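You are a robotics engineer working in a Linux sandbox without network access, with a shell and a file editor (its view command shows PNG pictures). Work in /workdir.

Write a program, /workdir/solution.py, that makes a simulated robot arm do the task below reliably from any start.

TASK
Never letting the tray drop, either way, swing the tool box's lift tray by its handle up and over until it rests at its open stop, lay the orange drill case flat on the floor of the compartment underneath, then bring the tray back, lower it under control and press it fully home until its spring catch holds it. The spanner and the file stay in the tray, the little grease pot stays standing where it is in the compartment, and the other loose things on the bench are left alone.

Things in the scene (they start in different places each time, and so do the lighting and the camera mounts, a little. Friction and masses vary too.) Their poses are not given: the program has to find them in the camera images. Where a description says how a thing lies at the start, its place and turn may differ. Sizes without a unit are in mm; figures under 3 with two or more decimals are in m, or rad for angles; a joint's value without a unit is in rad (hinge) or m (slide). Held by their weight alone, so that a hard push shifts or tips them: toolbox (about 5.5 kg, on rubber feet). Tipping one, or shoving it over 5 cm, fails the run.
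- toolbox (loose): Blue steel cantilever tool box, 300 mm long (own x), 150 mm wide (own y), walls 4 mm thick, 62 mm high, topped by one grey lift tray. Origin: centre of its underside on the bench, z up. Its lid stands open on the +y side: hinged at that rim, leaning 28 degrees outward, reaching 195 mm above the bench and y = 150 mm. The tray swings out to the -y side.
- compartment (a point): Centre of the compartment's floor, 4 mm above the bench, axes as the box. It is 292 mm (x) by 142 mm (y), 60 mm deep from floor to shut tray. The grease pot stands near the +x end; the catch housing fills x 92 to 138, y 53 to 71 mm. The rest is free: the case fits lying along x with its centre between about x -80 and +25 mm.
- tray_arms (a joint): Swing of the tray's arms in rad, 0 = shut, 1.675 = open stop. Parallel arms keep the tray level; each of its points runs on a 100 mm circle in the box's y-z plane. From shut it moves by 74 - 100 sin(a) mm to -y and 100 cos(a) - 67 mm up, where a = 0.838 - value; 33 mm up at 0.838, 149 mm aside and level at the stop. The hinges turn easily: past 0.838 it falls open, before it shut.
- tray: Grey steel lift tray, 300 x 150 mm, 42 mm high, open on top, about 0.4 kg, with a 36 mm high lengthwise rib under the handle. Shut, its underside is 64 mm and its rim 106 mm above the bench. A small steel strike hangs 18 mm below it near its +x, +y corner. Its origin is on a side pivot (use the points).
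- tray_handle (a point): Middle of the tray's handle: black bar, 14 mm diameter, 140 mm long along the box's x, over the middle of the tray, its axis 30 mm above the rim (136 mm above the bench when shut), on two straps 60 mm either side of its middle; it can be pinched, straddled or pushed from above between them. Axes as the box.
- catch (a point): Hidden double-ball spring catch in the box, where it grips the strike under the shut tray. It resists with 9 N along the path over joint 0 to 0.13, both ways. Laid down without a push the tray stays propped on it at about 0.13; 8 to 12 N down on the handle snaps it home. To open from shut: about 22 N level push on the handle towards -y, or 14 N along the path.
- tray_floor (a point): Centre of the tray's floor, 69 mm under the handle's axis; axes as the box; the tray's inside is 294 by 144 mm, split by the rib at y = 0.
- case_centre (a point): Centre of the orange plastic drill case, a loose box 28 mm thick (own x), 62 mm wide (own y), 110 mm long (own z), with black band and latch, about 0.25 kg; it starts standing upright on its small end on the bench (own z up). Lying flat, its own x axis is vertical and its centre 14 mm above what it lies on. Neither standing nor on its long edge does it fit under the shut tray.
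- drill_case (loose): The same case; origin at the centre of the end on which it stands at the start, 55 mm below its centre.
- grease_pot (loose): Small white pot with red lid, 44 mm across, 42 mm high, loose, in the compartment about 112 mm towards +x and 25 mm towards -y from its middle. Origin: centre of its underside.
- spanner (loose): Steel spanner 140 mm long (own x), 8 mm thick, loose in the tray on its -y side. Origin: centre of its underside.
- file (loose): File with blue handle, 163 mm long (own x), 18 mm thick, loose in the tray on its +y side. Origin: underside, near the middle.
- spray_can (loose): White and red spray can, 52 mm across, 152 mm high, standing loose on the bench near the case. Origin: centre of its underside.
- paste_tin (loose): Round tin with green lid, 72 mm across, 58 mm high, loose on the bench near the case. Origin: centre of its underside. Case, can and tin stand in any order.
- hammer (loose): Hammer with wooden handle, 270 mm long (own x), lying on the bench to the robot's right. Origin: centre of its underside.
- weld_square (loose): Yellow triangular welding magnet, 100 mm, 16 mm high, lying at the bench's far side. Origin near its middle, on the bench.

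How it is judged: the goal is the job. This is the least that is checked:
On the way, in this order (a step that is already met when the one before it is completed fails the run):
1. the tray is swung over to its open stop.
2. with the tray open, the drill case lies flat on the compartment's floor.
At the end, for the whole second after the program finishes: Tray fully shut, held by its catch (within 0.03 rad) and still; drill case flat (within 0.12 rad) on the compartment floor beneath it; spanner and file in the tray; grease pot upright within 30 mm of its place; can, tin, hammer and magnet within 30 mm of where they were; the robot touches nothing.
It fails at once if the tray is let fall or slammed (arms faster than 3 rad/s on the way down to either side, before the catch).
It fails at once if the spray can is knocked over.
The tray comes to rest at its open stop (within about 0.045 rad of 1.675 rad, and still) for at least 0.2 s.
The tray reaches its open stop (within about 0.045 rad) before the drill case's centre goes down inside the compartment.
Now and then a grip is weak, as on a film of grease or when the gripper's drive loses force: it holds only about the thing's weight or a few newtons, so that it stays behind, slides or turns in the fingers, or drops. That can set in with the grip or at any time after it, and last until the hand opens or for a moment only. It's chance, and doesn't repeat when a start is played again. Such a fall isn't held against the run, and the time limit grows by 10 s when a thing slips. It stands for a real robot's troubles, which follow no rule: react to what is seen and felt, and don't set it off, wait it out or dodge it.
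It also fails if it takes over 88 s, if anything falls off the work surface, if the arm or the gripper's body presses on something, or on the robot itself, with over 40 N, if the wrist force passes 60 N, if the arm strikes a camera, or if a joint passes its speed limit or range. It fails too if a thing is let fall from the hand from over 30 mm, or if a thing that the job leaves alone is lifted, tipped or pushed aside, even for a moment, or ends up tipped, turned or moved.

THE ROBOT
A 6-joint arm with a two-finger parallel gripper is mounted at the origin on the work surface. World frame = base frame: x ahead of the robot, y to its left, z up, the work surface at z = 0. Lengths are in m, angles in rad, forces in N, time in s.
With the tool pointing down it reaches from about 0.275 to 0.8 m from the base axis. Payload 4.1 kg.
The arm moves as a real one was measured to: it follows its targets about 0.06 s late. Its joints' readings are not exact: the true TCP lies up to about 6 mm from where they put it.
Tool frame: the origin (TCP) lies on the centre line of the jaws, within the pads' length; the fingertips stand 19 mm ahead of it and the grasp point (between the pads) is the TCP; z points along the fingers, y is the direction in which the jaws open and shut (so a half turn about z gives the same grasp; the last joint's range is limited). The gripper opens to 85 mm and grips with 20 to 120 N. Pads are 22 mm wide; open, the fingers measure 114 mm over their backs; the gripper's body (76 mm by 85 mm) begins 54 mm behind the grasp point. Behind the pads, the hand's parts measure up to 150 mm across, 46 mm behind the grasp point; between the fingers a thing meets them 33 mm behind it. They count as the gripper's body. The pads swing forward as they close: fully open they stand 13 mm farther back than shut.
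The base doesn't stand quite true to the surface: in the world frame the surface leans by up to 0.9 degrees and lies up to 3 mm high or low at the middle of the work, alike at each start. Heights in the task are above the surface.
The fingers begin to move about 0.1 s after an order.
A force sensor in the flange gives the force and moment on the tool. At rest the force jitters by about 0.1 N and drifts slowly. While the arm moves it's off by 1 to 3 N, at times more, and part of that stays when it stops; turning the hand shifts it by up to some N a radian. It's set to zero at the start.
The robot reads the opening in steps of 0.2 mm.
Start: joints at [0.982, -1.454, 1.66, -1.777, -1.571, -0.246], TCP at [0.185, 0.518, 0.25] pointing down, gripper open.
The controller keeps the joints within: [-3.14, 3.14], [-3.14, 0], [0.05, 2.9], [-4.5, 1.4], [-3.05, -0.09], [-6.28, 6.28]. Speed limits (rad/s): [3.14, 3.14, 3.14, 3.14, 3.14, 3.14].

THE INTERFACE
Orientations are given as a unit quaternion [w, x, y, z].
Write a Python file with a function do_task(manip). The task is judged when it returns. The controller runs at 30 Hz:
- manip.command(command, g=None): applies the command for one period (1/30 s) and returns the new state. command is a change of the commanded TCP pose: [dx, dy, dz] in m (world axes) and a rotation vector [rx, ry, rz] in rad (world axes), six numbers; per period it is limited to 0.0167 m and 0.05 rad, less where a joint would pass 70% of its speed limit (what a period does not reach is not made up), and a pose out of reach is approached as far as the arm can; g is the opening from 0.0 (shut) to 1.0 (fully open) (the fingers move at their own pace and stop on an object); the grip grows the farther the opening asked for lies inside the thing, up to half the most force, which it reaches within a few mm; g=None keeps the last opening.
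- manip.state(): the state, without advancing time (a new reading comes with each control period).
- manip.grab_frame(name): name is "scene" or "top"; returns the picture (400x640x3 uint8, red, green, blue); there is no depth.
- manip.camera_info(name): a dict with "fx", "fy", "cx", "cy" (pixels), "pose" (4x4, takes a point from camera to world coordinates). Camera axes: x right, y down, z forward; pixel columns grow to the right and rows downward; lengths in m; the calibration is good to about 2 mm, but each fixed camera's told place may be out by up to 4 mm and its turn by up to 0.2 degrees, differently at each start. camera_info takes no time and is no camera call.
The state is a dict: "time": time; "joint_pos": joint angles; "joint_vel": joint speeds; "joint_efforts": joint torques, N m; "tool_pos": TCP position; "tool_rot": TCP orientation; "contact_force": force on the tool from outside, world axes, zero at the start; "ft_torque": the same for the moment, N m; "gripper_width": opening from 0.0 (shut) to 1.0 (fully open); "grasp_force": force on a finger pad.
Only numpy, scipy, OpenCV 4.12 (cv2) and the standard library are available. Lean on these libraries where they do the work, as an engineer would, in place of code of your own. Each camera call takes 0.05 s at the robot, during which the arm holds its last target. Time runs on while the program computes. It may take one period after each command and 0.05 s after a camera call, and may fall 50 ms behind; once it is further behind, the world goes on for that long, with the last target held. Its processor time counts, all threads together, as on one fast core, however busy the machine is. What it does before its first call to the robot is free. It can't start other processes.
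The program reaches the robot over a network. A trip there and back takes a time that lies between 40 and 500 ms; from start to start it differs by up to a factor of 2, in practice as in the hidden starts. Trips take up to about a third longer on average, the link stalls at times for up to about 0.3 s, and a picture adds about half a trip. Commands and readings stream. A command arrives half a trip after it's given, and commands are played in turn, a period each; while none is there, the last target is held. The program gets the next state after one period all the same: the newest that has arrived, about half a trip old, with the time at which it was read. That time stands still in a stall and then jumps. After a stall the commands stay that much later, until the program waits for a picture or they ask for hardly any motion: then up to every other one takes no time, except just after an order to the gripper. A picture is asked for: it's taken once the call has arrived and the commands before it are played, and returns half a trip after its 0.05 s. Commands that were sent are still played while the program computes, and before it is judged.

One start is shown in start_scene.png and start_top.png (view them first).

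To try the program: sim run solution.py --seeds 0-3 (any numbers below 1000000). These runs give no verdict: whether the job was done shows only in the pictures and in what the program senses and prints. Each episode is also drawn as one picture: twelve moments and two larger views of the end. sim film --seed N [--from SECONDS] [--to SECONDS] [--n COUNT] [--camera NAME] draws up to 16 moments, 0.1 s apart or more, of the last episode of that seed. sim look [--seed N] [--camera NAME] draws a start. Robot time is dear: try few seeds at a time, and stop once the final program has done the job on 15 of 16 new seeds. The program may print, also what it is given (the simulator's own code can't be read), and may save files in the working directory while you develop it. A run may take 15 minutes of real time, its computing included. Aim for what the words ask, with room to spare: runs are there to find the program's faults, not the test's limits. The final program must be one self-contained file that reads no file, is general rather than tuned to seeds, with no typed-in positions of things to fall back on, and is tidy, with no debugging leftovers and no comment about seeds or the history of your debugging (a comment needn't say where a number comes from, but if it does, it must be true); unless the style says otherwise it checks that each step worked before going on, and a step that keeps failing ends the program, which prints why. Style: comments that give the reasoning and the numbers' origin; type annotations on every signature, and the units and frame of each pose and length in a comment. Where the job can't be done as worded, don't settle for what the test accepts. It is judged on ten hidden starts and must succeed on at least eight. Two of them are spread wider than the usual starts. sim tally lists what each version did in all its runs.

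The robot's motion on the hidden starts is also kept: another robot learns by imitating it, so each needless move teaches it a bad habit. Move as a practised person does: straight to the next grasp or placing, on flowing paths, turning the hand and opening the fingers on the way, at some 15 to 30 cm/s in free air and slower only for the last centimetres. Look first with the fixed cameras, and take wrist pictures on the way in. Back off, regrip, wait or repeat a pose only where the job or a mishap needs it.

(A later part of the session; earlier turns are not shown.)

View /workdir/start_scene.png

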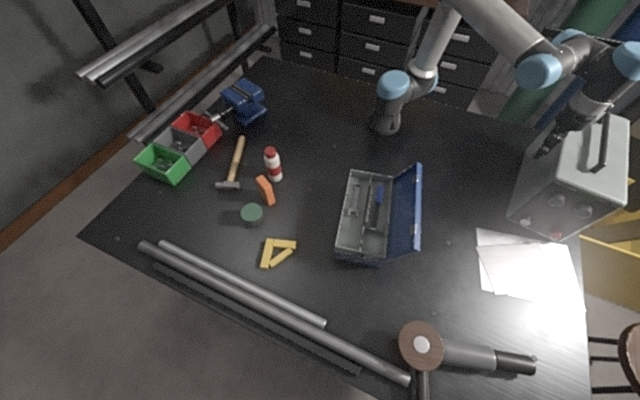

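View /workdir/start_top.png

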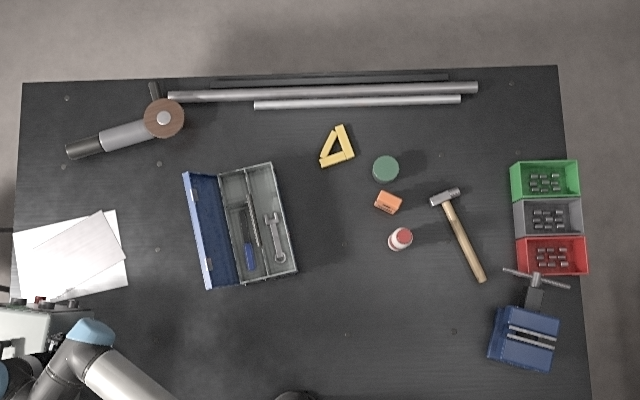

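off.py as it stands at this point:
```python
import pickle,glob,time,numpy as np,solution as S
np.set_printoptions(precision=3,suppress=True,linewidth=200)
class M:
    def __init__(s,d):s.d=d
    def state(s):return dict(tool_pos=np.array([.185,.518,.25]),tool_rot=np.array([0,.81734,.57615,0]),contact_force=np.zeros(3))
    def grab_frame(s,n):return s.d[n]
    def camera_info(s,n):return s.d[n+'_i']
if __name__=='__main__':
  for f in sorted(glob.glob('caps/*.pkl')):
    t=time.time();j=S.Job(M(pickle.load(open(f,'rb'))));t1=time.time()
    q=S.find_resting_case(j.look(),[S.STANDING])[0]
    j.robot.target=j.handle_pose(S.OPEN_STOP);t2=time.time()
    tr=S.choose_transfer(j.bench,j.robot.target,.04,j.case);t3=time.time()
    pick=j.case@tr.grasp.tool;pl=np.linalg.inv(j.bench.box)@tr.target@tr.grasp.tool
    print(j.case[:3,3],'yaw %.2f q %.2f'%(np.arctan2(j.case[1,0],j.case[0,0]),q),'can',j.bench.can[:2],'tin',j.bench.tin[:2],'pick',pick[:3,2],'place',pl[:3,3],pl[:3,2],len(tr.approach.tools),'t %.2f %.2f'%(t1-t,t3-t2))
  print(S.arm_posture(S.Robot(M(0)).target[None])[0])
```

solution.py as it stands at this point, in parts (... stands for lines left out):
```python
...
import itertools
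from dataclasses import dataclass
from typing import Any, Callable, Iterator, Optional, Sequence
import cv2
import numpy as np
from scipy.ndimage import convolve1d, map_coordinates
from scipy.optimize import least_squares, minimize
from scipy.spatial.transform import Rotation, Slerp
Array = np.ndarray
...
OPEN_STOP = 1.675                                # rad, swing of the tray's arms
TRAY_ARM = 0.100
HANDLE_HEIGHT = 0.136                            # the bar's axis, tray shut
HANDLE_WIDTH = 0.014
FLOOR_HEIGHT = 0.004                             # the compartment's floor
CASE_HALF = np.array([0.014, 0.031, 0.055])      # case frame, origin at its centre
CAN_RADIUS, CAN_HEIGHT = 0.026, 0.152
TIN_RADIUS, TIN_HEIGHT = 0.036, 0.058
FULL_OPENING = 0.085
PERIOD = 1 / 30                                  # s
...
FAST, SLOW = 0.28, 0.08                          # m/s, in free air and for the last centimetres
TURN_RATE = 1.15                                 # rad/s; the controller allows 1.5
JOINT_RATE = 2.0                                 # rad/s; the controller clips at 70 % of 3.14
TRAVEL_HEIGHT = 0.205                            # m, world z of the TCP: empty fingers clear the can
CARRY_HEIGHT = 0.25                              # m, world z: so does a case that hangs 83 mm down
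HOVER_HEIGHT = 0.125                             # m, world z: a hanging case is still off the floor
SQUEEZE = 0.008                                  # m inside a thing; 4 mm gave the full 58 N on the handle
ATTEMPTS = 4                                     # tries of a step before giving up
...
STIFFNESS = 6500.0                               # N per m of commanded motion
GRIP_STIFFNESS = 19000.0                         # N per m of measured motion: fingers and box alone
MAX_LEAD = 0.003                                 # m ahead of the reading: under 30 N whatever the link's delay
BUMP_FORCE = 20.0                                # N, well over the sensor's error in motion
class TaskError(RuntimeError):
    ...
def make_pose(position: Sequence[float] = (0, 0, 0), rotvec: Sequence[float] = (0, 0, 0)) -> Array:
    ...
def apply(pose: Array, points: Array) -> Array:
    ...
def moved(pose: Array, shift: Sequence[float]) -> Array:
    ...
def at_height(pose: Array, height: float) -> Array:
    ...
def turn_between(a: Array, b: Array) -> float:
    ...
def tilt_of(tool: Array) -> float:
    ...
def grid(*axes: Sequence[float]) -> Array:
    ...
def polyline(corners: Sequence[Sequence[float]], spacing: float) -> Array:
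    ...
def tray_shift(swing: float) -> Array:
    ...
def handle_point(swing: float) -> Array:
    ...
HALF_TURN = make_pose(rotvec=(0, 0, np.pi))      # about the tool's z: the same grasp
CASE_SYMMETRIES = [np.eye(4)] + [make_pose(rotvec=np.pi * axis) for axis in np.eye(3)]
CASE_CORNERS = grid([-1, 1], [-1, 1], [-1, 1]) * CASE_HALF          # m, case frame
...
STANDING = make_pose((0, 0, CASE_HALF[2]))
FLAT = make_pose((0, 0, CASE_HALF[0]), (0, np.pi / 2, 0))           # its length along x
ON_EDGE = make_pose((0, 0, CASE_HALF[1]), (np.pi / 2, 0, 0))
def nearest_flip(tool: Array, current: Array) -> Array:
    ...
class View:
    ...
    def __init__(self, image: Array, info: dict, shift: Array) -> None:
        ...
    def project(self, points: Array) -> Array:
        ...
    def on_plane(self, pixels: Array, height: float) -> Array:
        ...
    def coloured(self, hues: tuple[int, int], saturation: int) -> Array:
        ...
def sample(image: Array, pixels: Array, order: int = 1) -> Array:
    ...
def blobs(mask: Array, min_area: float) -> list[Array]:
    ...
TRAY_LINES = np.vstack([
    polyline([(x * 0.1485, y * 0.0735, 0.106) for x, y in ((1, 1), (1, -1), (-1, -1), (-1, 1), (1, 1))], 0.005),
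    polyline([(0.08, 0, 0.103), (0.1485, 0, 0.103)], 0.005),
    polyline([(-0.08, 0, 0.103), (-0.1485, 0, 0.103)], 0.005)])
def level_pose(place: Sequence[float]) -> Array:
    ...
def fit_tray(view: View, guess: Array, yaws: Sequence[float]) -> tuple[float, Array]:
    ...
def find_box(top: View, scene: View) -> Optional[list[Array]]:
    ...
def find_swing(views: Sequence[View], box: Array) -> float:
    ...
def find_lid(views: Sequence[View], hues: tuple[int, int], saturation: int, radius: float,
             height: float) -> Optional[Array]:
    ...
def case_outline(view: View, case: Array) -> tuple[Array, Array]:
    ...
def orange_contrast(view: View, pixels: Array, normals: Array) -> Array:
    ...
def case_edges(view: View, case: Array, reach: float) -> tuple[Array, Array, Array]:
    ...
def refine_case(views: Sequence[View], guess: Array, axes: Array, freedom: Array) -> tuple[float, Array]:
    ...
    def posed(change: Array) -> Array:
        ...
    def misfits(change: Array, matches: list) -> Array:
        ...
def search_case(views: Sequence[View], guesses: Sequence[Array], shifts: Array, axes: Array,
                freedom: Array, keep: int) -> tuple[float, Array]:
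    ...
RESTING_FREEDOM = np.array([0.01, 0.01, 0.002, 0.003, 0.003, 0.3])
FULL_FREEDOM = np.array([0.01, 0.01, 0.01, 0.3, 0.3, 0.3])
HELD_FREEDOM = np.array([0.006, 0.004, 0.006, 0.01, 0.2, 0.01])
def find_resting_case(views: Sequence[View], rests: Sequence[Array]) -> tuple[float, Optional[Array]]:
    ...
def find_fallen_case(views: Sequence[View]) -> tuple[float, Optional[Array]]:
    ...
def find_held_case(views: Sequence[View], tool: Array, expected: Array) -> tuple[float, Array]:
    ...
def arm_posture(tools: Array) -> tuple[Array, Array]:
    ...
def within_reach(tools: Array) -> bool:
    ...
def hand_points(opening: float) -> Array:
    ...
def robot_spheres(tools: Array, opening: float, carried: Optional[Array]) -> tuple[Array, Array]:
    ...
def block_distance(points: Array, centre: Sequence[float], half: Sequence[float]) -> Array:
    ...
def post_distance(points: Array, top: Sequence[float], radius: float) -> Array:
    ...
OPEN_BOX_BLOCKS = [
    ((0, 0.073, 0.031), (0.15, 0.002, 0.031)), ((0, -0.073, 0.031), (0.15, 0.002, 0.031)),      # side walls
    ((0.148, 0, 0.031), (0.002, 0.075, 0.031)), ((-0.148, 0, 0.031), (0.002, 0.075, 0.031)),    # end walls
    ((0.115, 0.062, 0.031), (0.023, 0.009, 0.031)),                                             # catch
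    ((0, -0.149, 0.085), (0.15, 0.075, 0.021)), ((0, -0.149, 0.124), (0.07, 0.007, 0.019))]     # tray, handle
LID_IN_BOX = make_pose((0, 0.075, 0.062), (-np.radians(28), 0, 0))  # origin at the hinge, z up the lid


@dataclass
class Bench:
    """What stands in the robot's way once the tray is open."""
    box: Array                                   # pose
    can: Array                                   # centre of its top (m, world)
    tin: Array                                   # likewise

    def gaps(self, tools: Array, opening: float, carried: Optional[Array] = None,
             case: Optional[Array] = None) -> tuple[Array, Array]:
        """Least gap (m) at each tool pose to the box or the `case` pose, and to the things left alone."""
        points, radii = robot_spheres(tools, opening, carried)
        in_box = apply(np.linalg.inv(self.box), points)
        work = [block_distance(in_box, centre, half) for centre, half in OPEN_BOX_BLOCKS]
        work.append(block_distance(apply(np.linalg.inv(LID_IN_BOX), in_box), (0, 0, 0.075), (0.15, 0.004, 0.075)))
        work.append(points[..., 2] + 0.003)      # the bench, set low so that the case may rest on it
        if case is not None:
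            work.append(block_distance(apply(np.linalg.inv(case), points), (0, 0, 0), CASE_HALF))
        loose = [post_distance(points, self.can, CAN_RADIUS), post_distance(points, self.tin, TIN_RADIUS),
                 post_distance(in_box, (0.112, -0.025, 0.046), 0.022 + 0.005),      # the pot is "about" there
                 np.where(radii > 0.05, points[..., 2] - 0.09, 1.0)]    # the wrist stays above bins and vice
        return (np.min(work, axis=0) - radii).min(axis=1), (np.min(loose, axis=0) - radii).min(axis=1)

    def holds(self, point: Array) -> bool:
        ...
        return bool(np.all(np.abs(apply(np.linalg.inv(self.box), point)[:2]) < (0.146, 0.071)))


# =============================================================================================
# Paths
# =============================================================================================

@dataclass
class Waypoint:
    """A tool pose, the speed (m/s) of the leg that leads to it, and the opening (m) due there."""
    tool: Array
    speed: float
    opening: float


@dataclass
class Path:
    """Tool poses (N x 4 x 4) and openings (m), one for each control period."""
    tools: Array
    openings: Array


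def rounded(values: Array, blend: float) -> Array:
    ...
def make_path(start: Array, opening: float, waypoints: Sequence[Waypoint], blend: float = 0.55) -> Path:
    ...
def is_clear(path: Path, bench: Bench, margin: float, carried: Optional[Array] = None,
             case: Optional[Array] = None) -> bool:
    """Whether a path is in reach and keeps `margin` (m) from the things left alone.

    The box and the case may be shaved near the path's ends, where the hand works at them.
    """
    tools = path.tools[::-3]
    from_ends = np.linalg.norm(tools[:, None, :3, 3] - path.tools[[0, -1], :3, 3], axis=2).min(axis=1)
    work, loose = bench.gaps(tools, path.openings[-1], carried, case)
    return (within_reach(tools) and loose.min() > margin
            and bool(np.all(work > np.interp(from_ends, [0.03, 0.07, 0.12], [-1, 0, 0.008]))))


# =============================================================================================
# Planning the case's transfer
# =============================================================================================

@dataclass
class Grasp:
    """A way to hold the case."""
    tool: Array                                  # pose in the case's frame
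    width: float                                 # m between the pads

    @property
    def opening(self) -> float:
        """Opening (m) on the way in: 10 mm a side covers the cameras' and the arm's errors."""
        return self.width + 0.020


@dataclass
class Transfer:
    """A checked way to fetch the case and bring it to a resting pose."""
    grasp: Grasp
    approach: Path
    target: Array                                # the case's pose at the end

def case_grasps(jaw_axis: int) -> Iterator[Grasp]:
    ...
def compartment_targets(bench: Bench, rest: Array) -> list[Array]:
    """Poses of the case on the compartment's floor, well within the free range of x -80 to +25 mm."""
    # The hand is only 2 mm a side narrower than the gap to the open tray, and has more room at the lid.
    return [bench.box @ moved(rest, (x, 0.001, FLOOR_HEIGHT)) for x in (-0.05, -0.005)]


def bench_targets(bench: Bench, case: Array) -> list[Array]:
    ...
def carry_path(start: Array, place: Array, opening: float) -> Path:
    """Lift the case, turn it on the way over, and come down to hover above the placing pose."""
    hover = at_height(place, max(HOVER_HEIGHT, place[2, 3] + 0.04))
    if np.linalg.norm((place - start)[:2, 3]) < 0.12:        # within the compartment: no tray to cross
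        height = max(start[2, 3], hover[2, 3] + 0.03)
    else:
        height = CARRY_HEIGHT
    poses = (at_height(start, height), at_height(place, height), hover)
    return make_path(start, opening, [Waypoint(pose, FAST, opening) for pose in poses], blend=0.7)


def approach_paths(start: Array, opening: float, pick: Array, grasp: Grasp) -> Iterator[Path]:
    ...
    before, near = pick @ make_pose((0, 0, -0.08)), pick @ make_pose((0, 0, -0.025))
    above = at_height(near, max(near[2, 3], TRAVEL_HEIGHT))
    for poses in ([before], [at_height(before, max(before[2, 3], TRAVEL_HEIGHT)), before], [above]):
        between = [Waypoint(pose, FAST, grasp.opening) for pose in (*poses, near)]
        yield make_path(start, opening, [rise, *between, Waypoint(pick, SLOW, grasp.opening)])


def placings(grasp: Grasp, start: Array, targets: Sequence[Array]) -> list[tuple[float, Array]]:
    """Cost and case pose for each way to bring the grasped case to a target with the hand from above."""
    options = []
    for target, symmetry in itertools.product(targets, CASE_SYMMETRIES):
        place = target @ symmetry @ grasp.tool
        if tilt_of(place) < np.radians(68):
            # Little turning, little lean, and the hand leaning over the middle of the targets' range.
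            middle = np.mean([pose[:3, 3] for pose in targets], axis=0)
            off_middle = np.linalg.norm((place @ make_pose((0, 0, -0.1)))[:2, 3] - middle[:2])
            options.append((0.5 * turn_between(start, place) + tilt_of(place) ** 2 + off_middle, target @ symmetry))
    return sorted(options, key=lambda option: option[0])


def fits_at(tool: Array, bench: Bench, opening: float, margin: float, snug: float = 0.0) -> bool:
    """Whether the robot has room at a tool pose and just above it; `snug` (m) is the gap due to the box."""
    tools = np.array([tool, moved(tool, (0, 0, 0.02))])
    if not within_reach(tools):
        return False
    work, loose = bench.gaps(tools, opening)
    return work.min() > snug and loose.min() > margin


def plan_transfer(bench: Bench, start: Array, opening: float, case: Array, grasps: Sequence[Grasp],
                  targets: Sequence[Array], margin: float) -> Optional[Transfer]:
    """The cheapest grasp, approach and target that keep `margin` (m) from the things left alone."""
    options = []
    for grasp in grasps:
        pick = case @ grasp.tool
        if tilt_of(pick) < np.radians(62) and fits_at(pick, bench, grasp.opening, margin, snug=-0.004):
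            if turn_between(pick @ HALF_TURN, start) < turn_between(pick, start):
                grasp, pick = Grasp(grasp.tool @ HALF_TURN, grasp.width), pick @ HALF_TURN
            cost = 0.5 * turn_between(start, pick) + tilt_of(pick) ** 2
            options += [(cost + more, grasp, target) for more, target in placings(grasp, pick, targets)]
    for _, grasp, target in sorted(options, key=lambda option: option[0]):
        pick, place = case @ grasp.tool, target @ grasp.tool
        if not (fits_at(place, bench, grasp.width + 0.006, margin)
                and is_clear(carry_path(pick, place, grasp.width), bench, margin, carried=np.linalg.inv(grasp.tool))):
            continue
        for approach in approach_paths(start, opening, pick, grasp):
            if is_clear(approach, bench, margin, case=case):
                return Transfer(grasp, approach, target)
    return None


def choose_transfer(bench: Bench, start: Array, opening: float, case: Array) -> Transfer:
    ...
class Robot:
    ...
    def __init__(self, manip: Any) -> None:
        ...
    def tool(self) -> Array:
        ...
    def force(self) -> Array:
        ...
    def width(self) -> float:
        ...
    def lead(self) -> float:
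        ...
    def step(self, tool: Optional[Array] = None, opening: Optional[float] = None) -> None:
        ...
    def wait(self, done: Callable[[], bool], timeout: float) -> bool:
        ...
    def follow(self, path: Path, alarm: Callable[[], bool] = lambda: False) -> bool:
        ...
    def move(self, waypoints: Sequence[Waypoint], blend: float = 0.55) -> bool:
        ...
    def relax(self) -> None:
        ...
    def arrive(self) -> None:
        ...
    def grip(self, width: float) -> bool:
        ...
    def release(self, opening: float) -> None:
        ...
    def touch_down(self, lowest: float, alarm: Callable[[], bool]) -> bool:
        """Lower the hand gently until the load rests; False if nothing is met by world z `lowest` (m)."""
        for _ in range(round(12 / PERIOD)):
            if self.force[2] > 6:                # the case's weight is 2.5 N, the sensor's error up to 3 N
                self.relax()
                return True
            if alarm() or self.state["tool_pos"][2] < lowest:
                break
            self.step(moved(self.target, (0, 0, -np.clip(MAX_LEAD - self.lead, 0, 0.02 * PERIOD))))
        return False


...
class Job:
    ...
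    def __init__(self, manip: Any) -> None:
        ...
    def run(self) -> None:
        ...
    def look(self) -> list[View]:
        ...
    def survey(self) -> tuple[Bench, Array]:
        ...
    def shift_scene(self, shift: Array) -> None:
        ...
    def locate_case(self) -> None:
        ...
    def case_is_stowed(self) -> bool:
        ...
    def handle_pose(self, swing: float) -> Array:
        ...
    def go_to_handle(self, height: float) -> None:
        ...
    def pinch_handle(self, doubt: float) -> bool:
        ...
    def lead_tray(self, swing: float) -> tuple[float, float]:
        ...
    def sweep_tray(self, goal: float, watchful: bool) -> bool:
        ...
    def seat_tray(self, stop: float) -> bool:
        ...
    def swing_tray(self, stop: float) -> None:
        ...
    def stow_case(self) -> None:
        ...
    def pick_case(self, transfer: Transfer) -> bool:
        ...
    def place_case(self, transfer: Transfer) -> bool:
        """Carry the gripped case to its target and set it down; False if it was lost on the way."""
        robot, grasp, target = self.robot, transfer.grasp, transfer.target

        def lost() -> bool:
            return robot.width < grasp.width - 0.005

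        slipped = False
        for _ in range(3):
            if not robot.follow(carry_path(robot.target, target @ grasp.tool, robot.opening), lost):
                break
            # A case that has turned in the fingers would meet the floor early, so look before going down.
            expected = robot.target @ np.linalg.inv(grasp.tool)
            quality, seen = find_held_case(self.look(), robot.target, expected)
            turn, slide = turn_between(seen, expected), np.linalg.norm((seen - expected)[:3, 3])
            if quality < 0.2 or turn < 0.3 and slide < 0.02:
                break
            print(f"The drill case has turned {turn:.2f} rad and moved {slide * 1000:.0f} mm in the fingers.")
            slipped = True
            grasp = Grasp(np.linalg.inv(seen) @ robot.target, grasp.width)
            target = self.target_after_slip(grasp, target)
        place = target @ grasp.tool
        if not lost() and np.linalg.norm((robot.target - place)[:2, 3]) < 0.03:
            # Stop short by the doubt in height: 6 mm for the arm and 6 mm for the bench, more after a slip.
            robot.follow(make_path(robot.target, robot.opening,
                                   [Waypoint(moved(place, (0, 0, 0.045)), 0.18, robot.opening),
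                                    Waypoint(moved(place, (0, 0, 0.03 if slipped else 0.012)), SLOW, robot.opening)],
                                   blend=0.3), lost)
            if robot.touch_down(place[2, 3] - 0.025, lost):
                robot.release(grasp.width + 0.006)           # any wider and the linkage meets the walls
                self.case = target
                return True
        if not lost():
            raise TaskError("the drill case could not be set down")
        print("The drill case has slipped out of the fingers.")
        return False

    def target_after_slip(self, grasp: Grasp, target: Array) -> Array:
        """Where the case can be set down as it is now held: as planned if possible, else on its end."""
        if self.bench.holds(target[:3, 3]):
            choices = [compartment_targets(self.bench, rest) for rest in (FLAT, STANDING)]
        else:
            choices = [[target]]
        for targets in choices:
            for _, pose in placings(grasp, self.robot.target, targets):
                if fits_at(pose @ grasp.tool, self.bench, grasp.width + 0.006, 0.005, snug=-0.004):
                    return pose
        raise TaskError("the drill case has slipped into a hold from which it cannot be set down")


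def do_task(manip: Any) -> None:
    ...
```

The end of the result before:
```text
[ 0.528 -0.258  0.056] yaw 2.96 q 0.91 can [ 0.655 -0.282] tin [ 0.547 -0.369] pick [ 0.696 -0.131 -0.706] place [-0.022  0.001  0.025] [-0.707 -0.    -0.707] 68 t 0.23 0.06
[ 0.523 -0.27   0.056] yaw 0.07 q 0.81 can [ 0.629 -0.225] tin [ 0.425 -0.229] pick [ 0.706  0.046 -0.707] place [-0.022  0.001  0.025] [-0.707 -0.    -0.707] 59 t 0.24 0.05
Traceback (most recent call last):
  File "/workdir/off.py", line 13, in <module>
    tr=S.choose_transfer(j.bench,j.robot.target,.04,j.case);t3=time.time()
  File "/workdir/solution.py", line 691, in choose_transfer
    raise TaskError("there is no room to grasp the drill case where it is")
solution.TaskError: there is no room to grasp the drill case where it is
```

```bash
cd /workdir; cat > dbg.py <<'E'
from off import *
import sys
for k in map(int,sys.argv[1:]):
  j=S.Job(M(pickle.load(open(sorted(glob.glob('caps/*.pkl'))[k],'rb'))));b=j.bench
  print(j.case,b.can,b.tin,b.box[:3,3]);st=j.handle_pose(S.OPEN_STOP)
  for g in S.case_grasps(1):
    p=j.case@g.tool
    if S.tilt_of(p)<1.1:
        print('%.0f'%np.degrees(S.tilt_of(p)),p[:3,2],S.within_reach(p[None]),S.arm_posture(p[None])[0][0,1:5],np.ravel(b.gaps(p[None],g.opening)))
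        for c,t in S.placings(g,p,S.compartment_targets(b,S.FLAT))[:1]:
            pl=t@g.tool;cp=S.carry_path(p,pl,.062);w,l=b.gaps(cp.tools,.062,np.linalg.inv(g.tool))
            print('      ',S.fits_at(pl,b,.068,.011),np.ravel(b.gaps(pl[None],.068)),S.within_reach(cp.tools),w.min().round(3),l.min().round(3),[S.is_clear(a,b,.011,case=j.case) for a in S.approach_paths(st,.04,p,g)])
E
python3 dbg.py 2 4
```

```text
[[-0.838 -0.546  0.001  0.596]
 [ 0.546 -0.838 -0.    -0.236]
 [ 0.001  0.     1.     0.054]
 [ 0.     0.     0.     1.   ]] [ 0.457 -0.215  0.152] [ 0.521 -0.371  0.058] [0.537 0.216 0.   ]
60 [-0.726  0.473 -0.499] False [-0.23   0.137 -0.43  -1.577] [0.072 0.051]
       True [0.004 0.043] False 0.002 0.051 [False, False, False]
53 [-0.665  0.433 -0.608] True [-0.444  0.518 -0.728 -1.577] [0.072 0.068]
       True [0.003 0.015] False 0.002 0.068 [False, False, False]
45 [-0.593  0.386 -0.706] True [-0.578  0.738 -0.944 -1.577] [0.072 0.07 ]
       False [-0.007 -0.016] False 0.002 0.068 [False, False, False]
38 [-0.511  0.332 -0.793] True [-0.691  0.92  -1.144 -1.576] [0.073 0.07 ]
       False [-0.008 -0.05 ] True 0.002 0.05 [True, False, True]
30 [-0.42   0.273 -0.866] True [-0.791  1.082 -1.338 -1.575] [0.074 0.07 ]
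       False [-0.018 -0.086] True 0.002 0.014 [True, True, True]
23 [-0.322  0.209 -0.924] True [-0.88   1.232 -1.529 -1.574] [0.074 0.071]
       False [-0.031 -0.124] True 0.002 -0.024 [True, True, True]
15 [-0.218  0.141 -0.966] True [-0.96   1.372 -1.721 -1.573] [0.076 0.071]
8 [-0.11   0.071 -0.991] True [-1.044  1.528 -1.924 -1.572] [0.077 0.071]
0 [-0.001  0.    -1.   ] True [-1.101  1.651 -2.121 -1.571] [0.078 0.065]
7 [ 0.108 -0.071 -0.992] True [-1.145  1.767 -2.323 -1.57 ] [0.077 0.059]
15 [ 0.216 -0.141 -0.966] True [-1.187  1.895 -2.539 -1.568] [0.076 0.045]
22 [ 0.32  -0.209 -0.924] True [-1.198  1.992 -2.757 -1.566] [0.074 0.033]
       False [-0.013 -0.036] True 0.002 0.033 [True, True, True]
30 [ 0.418 -0.273 -0.866] True [-1.189  2.078 -2.983 -1.565] [0.074 0.022]
       False [ 0.001 -0.006] True 0.002 0.022 [True, True, True]
37 [ 0.509 -0.332 -0.794] True [-1.157  2.151 -3.218 -1.563] [0.073 0.012]
       False [0.002 0.007] True 0.002 0.012 [np.False_, np.False_, np.False_]
45 [ 0.592 -0.386 -0.708] True [-1.101  2.207 -3.461 -1.561] [0.072 0.   ]
       True [0.003 0.02 ] True 0.002 0.0 [np.False_, np.False_, np.False_]
52 [ 0.664 -0.433 -0.609] True [-1.024  2.243 -3.705 -1.559] [ 0.055 -0.009]
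       True [0.003 0.03 ] True 0.002 -0.009 [np.False_, np.False_, np.False_]
60 [ 0.725 -0.472 -0.501] True [-0.93   2.258 -3.945 -1.557] [ 0.042 -0.035]
       True [0.003 0.04 ] True 0.002 -0.035 [np.False_, np.False_, np.False_]
[[-0.99  -0.14  -0.     0.602]
 [ 0.14  -0.99   0.    -0.333]
 [-0.     0.     1.     0.054]
 [ 0.     0.     0.     1.   ]] [ 0.526 -0.308  0.152] [ 0.445 -0.24   0.058] [0.563 0.105 0.   ]
60 [-0.857  0.121 -0.5  ] False [-0.155  0.    -0.41  -1.935] [0.072 0.047]
       True [0.003 0.039] False 0.002 0.041 [False, False, False]
52 [-0.785  0.111 -0.609] False [-0.183  0.    -0.519 -1.91 ] [0.072 0.053]
       False [0.003 0.01 ] False 0.002 0.041 [False, False, False]
45 [-0.7    0.099 -0.707] False [-0.415  0.428 -0.85  -1.879] [0.072 0.052]
       False [ 0.003 -0.022] False 0.002 0.041 [False, False, False]
37 [-0.603  0.085 -0.793] True [-0.563  0.687 -1.093 -1.842] [0.073 0.052]
       False [-0.005 -0.056] False 0.002 0.039 [False, False, False]
30 [-0.495  0.07  -0.866] True [-0.676  0.883 -1.303 -1.8  ] [0.074 0.052]
       False [-0.018 -0.091] True 0.002 0.009 [True, False, True]
22 [-0.379  0.053 -0.924] True [-0.772  1.051 -1.499 -1.752] [0.074 0.046]
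       False [-0.034 -0.127] True 0.002 -0.027 [True, True, True]
15 [-0.256  0.036 -0.966] True [-0.855  1.202 -1.687 -1.697] [0.076 0.038]
7 [-0.129  0.018 -0.991] True [-0.942  1.365 -1.881 -1.638] [0.077 0.021]
0 [ 0. -0. -1.] True [-1.001  1.491 -2.06  -1.571] [0.078 0.011]
8 [ 0.129 -0.019 -0.991] True [-1.049  1.608 -2.239 -1.498] [0.077 0.001]
15 [ 0.256 -0.036 -0.966] True [-1.096  1.737 -2.426 -1.419] [ 0.076 -0.016]
23 [ 0.379 -0.054 -0.924] True [-1.115  1.835 -2.609 -1.335] [ 0.074 -0.026]
       False [-0.013 -0.036] True 0.002 -0.026 [np.False_, np.False_, np.False_]
30 [ 0.495 -0.07  -0.866] True [-1.117  1.924 -2.797 -1.247] [ 0.074 -0.035]
       False [ 0.001 -0.006] True 0.002 -0.035 [np.False_, np.False_, np.False_]
38 [ 0.603 -0.085 -0.793] True [-1.099  2.    -2.994 -1.157] [ 0.073 -0.043]
       False [0.002 0.007] True 0.002 -0.043 [np.False_, np.False_, np.False_]
45 [ 0.7   -0.099 -0.707] True [-1.059  2.06  -3.202 -1.065] [ 0.072 -0.045]
       True [0.003 0.02 ] True 0.002 -0.045 [np.False_, np.False_, np.False_]
53 [ 0.786 -0.111 -0.609] True [-0.996  2.101 -3.42  -0.974] [ 0.072 -0.045]
       True [0.003 0.03 ] True 0.002 -0.045 [np.False_, np.False_, np.False_]
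60 [ 0.858 -0.121 -0.5  ] True [-0.913  2.119 -3.649 -0.889] [ 0.068 -0.045]
       True [0.004 0.04 ] True 0.002 -0.045 [np.False_, np.False_, np.False_]
```

```bash
cd /workdir; cat > ed.py <<'E'
def rep(*pairs,f='solution.py'):
    s=open(f).read()
    for a,b in zip(pairs[::2],pairs[1::2]):
        assert s.count(a)==1,(s.count(a),a)
        s=s.replace(a,b)
    open(f,'w').write(s)
E
python3 - <<'E'
from ed import rep
rep('''                 np.where(radii > 0.05, points[..., 2] - 0.09, 1.0)]    # the wrist stays above bins and vice
''','''                 np.where(radii > 0.05, points[..., 2] - clutter, 1.0)]
''',
'''        loose = [post''','''        # What is not tracked is low, except for the bins and the vice along the bench's right end.
        clutter = np.where(points[..., 1] < -0.45, 0.10, 0.02)
        loose = [post''',
'for x in (-0.05, -0.005)]','for x in (-0.06, -0.005)]',
'''    if np.linalg.norm((place - start)[:2, 3]) < 0.12:        # within the compartment: no tray to cross
        height = max(start[2, 3], hover[2, 3] + 0.03)
    else:
        height = CARRY_HEIGHT
    poses = (at_height(start, height), at_height(place, height), hover)
    return make_path(start, opening, [Waypoint(pose, FAST, opening) for pose in poses], blend=0.7)
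''','''    nearby = np.linalg.norm((place - start)[:2, 3]) < 0.14   # within the compartment: no tray to cross
    height = max(start[2, 3] + 0.05, hover[2, 3] + 0.03) if nearby else CARRY_HEIGHT
    # The hand starts to straighten as it rises, which also draws the wrist in from a long reach.
    upright = start.copy()
    upright[:3, :3] = Rotation.from_rotvec(0.6 * np.cross(start[:3, 2], (0, 0, -1))).as_matrix() @ start[:3, :3]
    poses = (moved(start, (0, 0, 0.04)), at_height(upright, height), at_height(place, height), hover)
    return make_path(start, opening, [Waypoint(pose, FAST, opening) for pose in poses], blend=0.7)
''')
E
cat > sweep.py <<'E'
from off import *
import collections,sys
rng=np.random.default_rng(int(sys.argv[1]));c=collections.Counter();T=[]
for i in range(150):
    box=S.level_pose((rng.uniform(.48,.58),rng.uniform(.02,.26),rng.uniform(-.35,.35)))
    while 1:
        P=np.c_[rng.uniform(.42,.68,3),rng.uniform(-.43,-.16,3)]
        d=np.linalg.norm(P[:,None]-P,axis=2)+np.eye(3)
        if d.min()>.08 and (S.apply(np.linalg.inv(box),np.c_[P,np.zeros(3)])[:,1]<-.275).all():break
    yaw=rng.uniform(-.9,.9);case=S.level_pose((*P[0],yaw))@S.STANDING
    b=S.Bench(box,np.r_[P[1],.152],np.r_[P[2],.058]);st=box@S.make_pose(S.handle_point(S.OPEN_STOP),(np.pi,0,0));t=time.time()
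    try:
        tr=S.choose_transfer(b,st,.04,case);pick=case@tr.grasp.tool;pl=tr.target@tr.grasp.tool
        k=('direct' if b.holds(tr.target[:3,3]) else 'restand','near' if pick[0,2]>0 else 'far',round(np.degrees(S.tilt_of(pick))),'near' if pl[0,2]>0 else 'far')
    except S.TaskError:k=('fail',)
    T.append(time.time()-t);c[k]+=1
    if k[0]!='direct':print(k,P[0],round(yaw,2),'can rel',S.apply(np.linalg.inv(case),b.can)[:2],'%.2f'%T[-1])
for k in sorted(c):print(k,c[k])
print(np.percentile(T,[50,90,100]))
E
export OMP_NUM_THREADS=1; python3 off.py; python3 sweep.py 0
```

```text
[ 0.528 -0.258  0.056] yaw 2.96 q 0.91 can [ 0.655 -0.282] tin [ 0.547 -0.369] pick [ 0.696 -0.131 -0.706] place [-0.032  0.001  0.025] [-0.707 -0.    -0.707] 68 t 0.21 0.05
[ 0.523 -0.27   0.056] yaw 0.07 q 0.81 can [ 0.629 -0.225] tin [ 0.425 -0.229] pick [ 0.706  0.046 -0.707] place [-0.032  0.001  0.025] [-0.707 -0.    -0.707] 59 t 0.23 0.05
[ 0.596 -0.236  0.054] yaw 2.56 q 0.86 can [ 0.457 -0.215] tin [ 0.521 -0.371] pick [-0.511  0.332 -0.793] place [-0.032  0.001  0.025] [-0.793  0.    -0.609] 78 t 0.23 0.38
[ 0.439 -0.165  0.055] yaw -0.10 q 0.89 can [ 0.603 -0.267] tin [ 0.505 -0.349] pick [-0.789  0.08  -0.609] place [-0.033  0.001  0.025] [ 0.609 -0.    -0.793] 63 t 0.21 0.04
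('restand', 'far', 8, 'far') [ 0.62  -0.324] -0.13 can rel [-0.04  -0.092] 0.13
('restand', 'far', 0, 'far') [ 0.621 -0.35 ] -0.88 can rel [-0.103 -0.006] 0.10
('restand', 'near', 0, 'near') [ 0.563 -0.224] -0.59 can rel [0.08  0.053] 0.13
('restand', 'near', 0, 'near') [ 0.635 -0.268] -0.42 can rel [-0.106  0.026] 0.14
('restand', 'near', 0, 'near') [ 0.676 -0.334] 0.11 can rel [-0.101 -0.012] 0.12
('restand', 'far', 0, 'far') [ 0.596 -0.418] -0.58 can rel [-0.113  0.017] 0.14
('restand', 'near', 0, 'near') [ 0.551 -0.42 ] -0.75 can rel [-0.098 -0.05 ] 0.21
('restand', 'near', 0, 'near') [ 0.645 -0.231] 0.03 can rel [-0.08   0.072] 0.21
('restand', 'near', 0, 'near') [ 0.66  -0.395] -0.6 can rel [-0.197  0.041] 0.11
('restand', 'near', 0, 'near') [ 0.651 -0.219] -0.31 can rel [-0.095 -0.091] 0.13
('fail',) [ 0.663 -0.363] 0.4 can rel [-0.1    0.027] 0.15
('restand', 'near', 0, 'near') [ 0.575 -0.422] 0.03 can rel [-0.081  0.068] 0.16
('direct', 'far', 37, 'far') 1
('direct', 'far', 38, 'far') 5
('direct', 'far', 45, 'far') 6
('direct', 'far', 45, 'near') 17
('direct', 'far', 52, 'near') 6
('direct', 'far', 60, 'near') 2
('direct', 'near', 38, 'far') 22
('direct', 'near', 45, 'far') 76
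('direct', 'near', 52, 'far') 2
('direct', 'near', 60, 'far') 1
('fail',) 1
('restand', 'far', 0, 'far') 2
('restand', 'far', 8, 'far') 1
('restand', 'near', 0, 'near') 8
[0.054 0.156 0.245]
Traceback (most recent call last):
  File "/workdir/off.py", line 13, in <module>
    tr=S.choose_transfer(j.bench,j.robot.target,.04,j.case);t3=time.time()
  File "/workdir/solution.py", line 694, in choose_transfer
    raise TaskError("there is no room to grasp the drill case where it is")
solution.TaskError: there is no room to grasp the drill case where it is
```

```bash
cd /workdir; python3 - <<'E'
from ed import rep
rep('''    approach: Path
    target: Array                                # the case's pose at the end
''','''    approach: Path
    placing: Placing
''',
'''@dataclass
class Transfer:''','''@dataclass
class Placing:
    """A way to set the grasped case down."""
    cost: float
    case: Array                                  # its resting pose
    tool: Array                                  # the tool's pose at the release


@dataclass
class Transfer:''',
'''    upright = start.copy()
    upright[:3, :3] = Rotation.from_rotvec(0.6 * np.cross(start[:3, 2], (0, 0, -1))).as_matrix() @ start[:3, :3]
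''','''    upright = straightened(start, 0.55 * tilt_of(start))
''',
'''def grid(''','''def straightened(tool: Array, angle: float) -> Array:
    """The tool pose turned about its TCP by `angle` (rad) towards pointing straight down."""
    axis = np.cross(tool[:3, 2], (0, 0, -1))
    result = tool.copy()
    result[:3, :3] = Rotation.from_rotvec(angle * axis / max(np.linalg.norm(axis), 1e-9)).as_matrix() @ tool[:3, :3]
    return result


def grid(''')
s=open('solution.py').read()
a=s.index('def placings(');b=s.index('def fits_at(')
s=s[:a]+'''def placings(grasp: Grasp, start: Array, targets: Sequence[Array]) -> list[Placing]:
    """The ways to bring the grasped case from tool pose `start` to one of the targets, cheapest first."""
    middle = np.mean([pose[:3, 3] for pose in targets], axis=0)
    options = []
    for target, symmetry in itertools.product(targets, CASE_SYMMETRIES):
        place = target @ symmetry @ grasp.tool
        # Leaning further would bring the hand's body down on the pot. A case that is to lie flat
        # may make up the rest: its free end lands first and it pivots between the pads.
        shortfall = max(tilt_of(place) - np.radians(53), 0)
        if shortfall < (0.3 if abs(target[2, 0]) > 0.9 else 0.01):
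            place = straightened(place, shortfall)
            # Little turning, little lean, and the hand leaning over the middle of the targets' range.
            off_middle = np.linalg.norm((place @ make_pose((0, 0, -0.1)))[:2, 3] - middle[:2])
            cost = 0.5 * turn_between(start, place) + tilt_of(place) ** 2 + 6 * shortfall + off_middle
            options.append(Placing(cost, target @ symmetry, place))
    return sorted(options, key=lambda option: option.cost)


'''+s[b:]
open('solution.py','w').write(s)
rep('''[(cost + more, grasp, target) for more, target in placings(grasp, pick, targets)]
    for _, grasp, target in sorted(options, key=lambda option: option[0]):
        pick, place = case @ grasp.tool, target @ grasp.tool
''','''[(cost + placing.cost, grasp, placing) for placing in placings(grasp, pick, targets)]
    for _, grasp, placing in sorted(options, key=lambda option: option[0]):
        pick, place = case @ grasp.tool, placing.tool
''','Transfer(grasp, approach, target)','Transfer(grasp, approach, placing)',
'robot, grasp, target = self.robot, transfer.grasp, transfer.target','robot, grasp, placing = self.robot, transfer.grasp, transfer.placing',
'carry_path(robot.target, target @ grasp.tool, robot.opening)','carry_path(robot.target, placing.tool, robot.opening)',
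'''            target = self.target_after_slip(grasp, target)
        place = target @ grasp.tool
''','''            placing = self.placing_after_slip(grasp, placing.case)
        place = placing.tool
''',
'''            robot.follow(make_path(robot.target, robot.opening,
                                   [Waypoint(moved(place, (0, 0, 0.045)), 0.18, robot.opening),
                                    Waypoint(moved(place, (0, 0, 0.03 if slipped else 0.012)), SLOW, robot.opening)],
                                   blend=0.3), lost)
''','''            near = moved(place, (0, 0, 0.03 if slipped else 0.012))
            waypoints = [Waypoint(moved(near, (0, 0, 0.025)), 0.18, robot.opening), Waypoint(near, SLOW, robot.opening)]
            robot.follow(make_path(robot.target, robot.opening, waypoints, blend=0.3), lost)
''',
'self.case = target\n','self.case = placing.case\n',
'def target_after_slip(self, grasp: Grasp, target: Array) -> Array:','def placing_after_slip(self, grasp: Grasp, target: Array) -> Placing:',
'''            for _, pose in placings(grasp, self.robot.target, targets):
                if fits_at(pose @ grasp.tool, self.bench, grasp.width + 0.006, 0.005, snug=-0.004):
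                    return pose
''','''            for placing in placings(grasp, self.robot.target, targets):
                if fits_at(placing.tool, self.bench, grasp.width + 0.006, 0.005, snug=-0.004):
                    return placing
''',
"if self.force[2] > 6:                # the case's weight is 2.5 N, the sensor's error up to 3 N","if self.force[2] > 14:               # enough to pivot a slightly tilted case flat")
rep('pl=np.linalg.inv(j.bench.box)@tr.target@tr.grasp.tool','pl=np.linalg.inv(j.bench.box)@tr.placing.tool',f='off.py')
rep('pl=tr.target@tr.grasp.tool','pl=tr.placing.tool','tr.target','tr.placing.case',f='sweep.py')
E
export OMP_NUM_THREADS=1; python3 off.py; python3 sweep.py 0
```

```text
[ 0.528 -0.258  0.056] yaw 2.96 q 0.91 can [ 0.655 -0.282] tin [ 0.547 -0.369] pick [ 0.696 -0.131 -0.706] place [-0.032  0.001  0.025] [-0.707 -0.    -0.707] 68 t 0.16 0.04
[ 0.523 -0.27   0.056] yaw 0.07 q 0.81 can [ 0.629 -0.225] tin [ 0.425 -0.229] pick [ 0.706  0.046 -0.707] place [-0.032  0.001  0.025] [-0.707 -0.    -0.707] 59 t 0.16 0.04
[ 0.596 -0.236  0.054] yaw 2.56 q 0.86 can [ 0.457 -0.215] tin [ 0.521 -0.371] pick [ 0.418 -0.273 -0.866] place [-0.032  0.001  0.025] [-0.799 -0.    -0.602] 70 t 0.16 0.26
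[ 0.439 -0.165  0.055] yaw -0.10 q 0.89 can [ 0.603 -0.267] tin [ 0.505 -0.349] pick [-0.789  0.08  -0.609] place [-0.033  0.001  0.025] [ 0.609 -0.    -0.793] 63 t 0.17 0.05
[ 0.602 -0.333  0.054] yaw 3.00 q 0.87 can [ 0.526 -0.308] tin [ 0.445 -0.24 ] pick [-0.495  0.07  -0.866] place [-0.032  0.001  0.025] [-0.799 -0.    -0.602] 74 t 0.21 0.11
[ 0.496 -0.47   0.052] yaw 2.69 q 0.83 can [ 0.658 -0.245] tin [ 0.484 -0.27 ] pick [ 0.638 -0.312 -0.704] place [-0.032  0.001  0.025] [-0.707 -0.    -0.707] 97 t 0.14 0.05
[ 0.663 -0.196  0.055] yaw 0.45 q 0.93 can [ 0.475 -0.24 ] tin [ 0.559 -0.384] pick [ 0.548  0.265 -0.794] place [-0.032  0.001  0.025] [-0.793  0.    -0.609] 70 t 0.17 0.23
[ 0.52  -0.179  0.055] yaw -0.12 q 0.88 can [ 0.604 -0.239] tin [ 0.591 -0.346] pick [ 0.702 -0.087 -0.707] place [-0.032  0.001  0.025] [-0.707 -0.    -0.707] 67 t 0.19 0.05
[[ 0.982 -1.453  1.66  -1.778 -1.571  1.324]]
('restand', 'near', 0, 'near') [ 0.563 -0.224] -0.59 can rel [0.08  0.053] 0.17
('direct', 'far', 22, 'far') 3
('direct', 'far', 30, 'far') 6
('direct', 'far', 37, 'far') 1
('direct', 'far', 38, 'far') 4
('direct', 'far', 45, 'far') 6
('direct', 'far', 45, 'near') 17
('direct', 'far', 52, 'near') 6
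('direct', 'far', 60, 'near') 2
('direct', 'near', 30, 'far') 3
('direct', 'near', 38, 'far') 22
('direct', 'near', 45, 'far') 76
('direct', 'near', 52, 'far') 2
('direct', 'near', 60, 'far') 1
('restand', 'near', 0, 'near') 1
[0.051 0.14  0.254]
```

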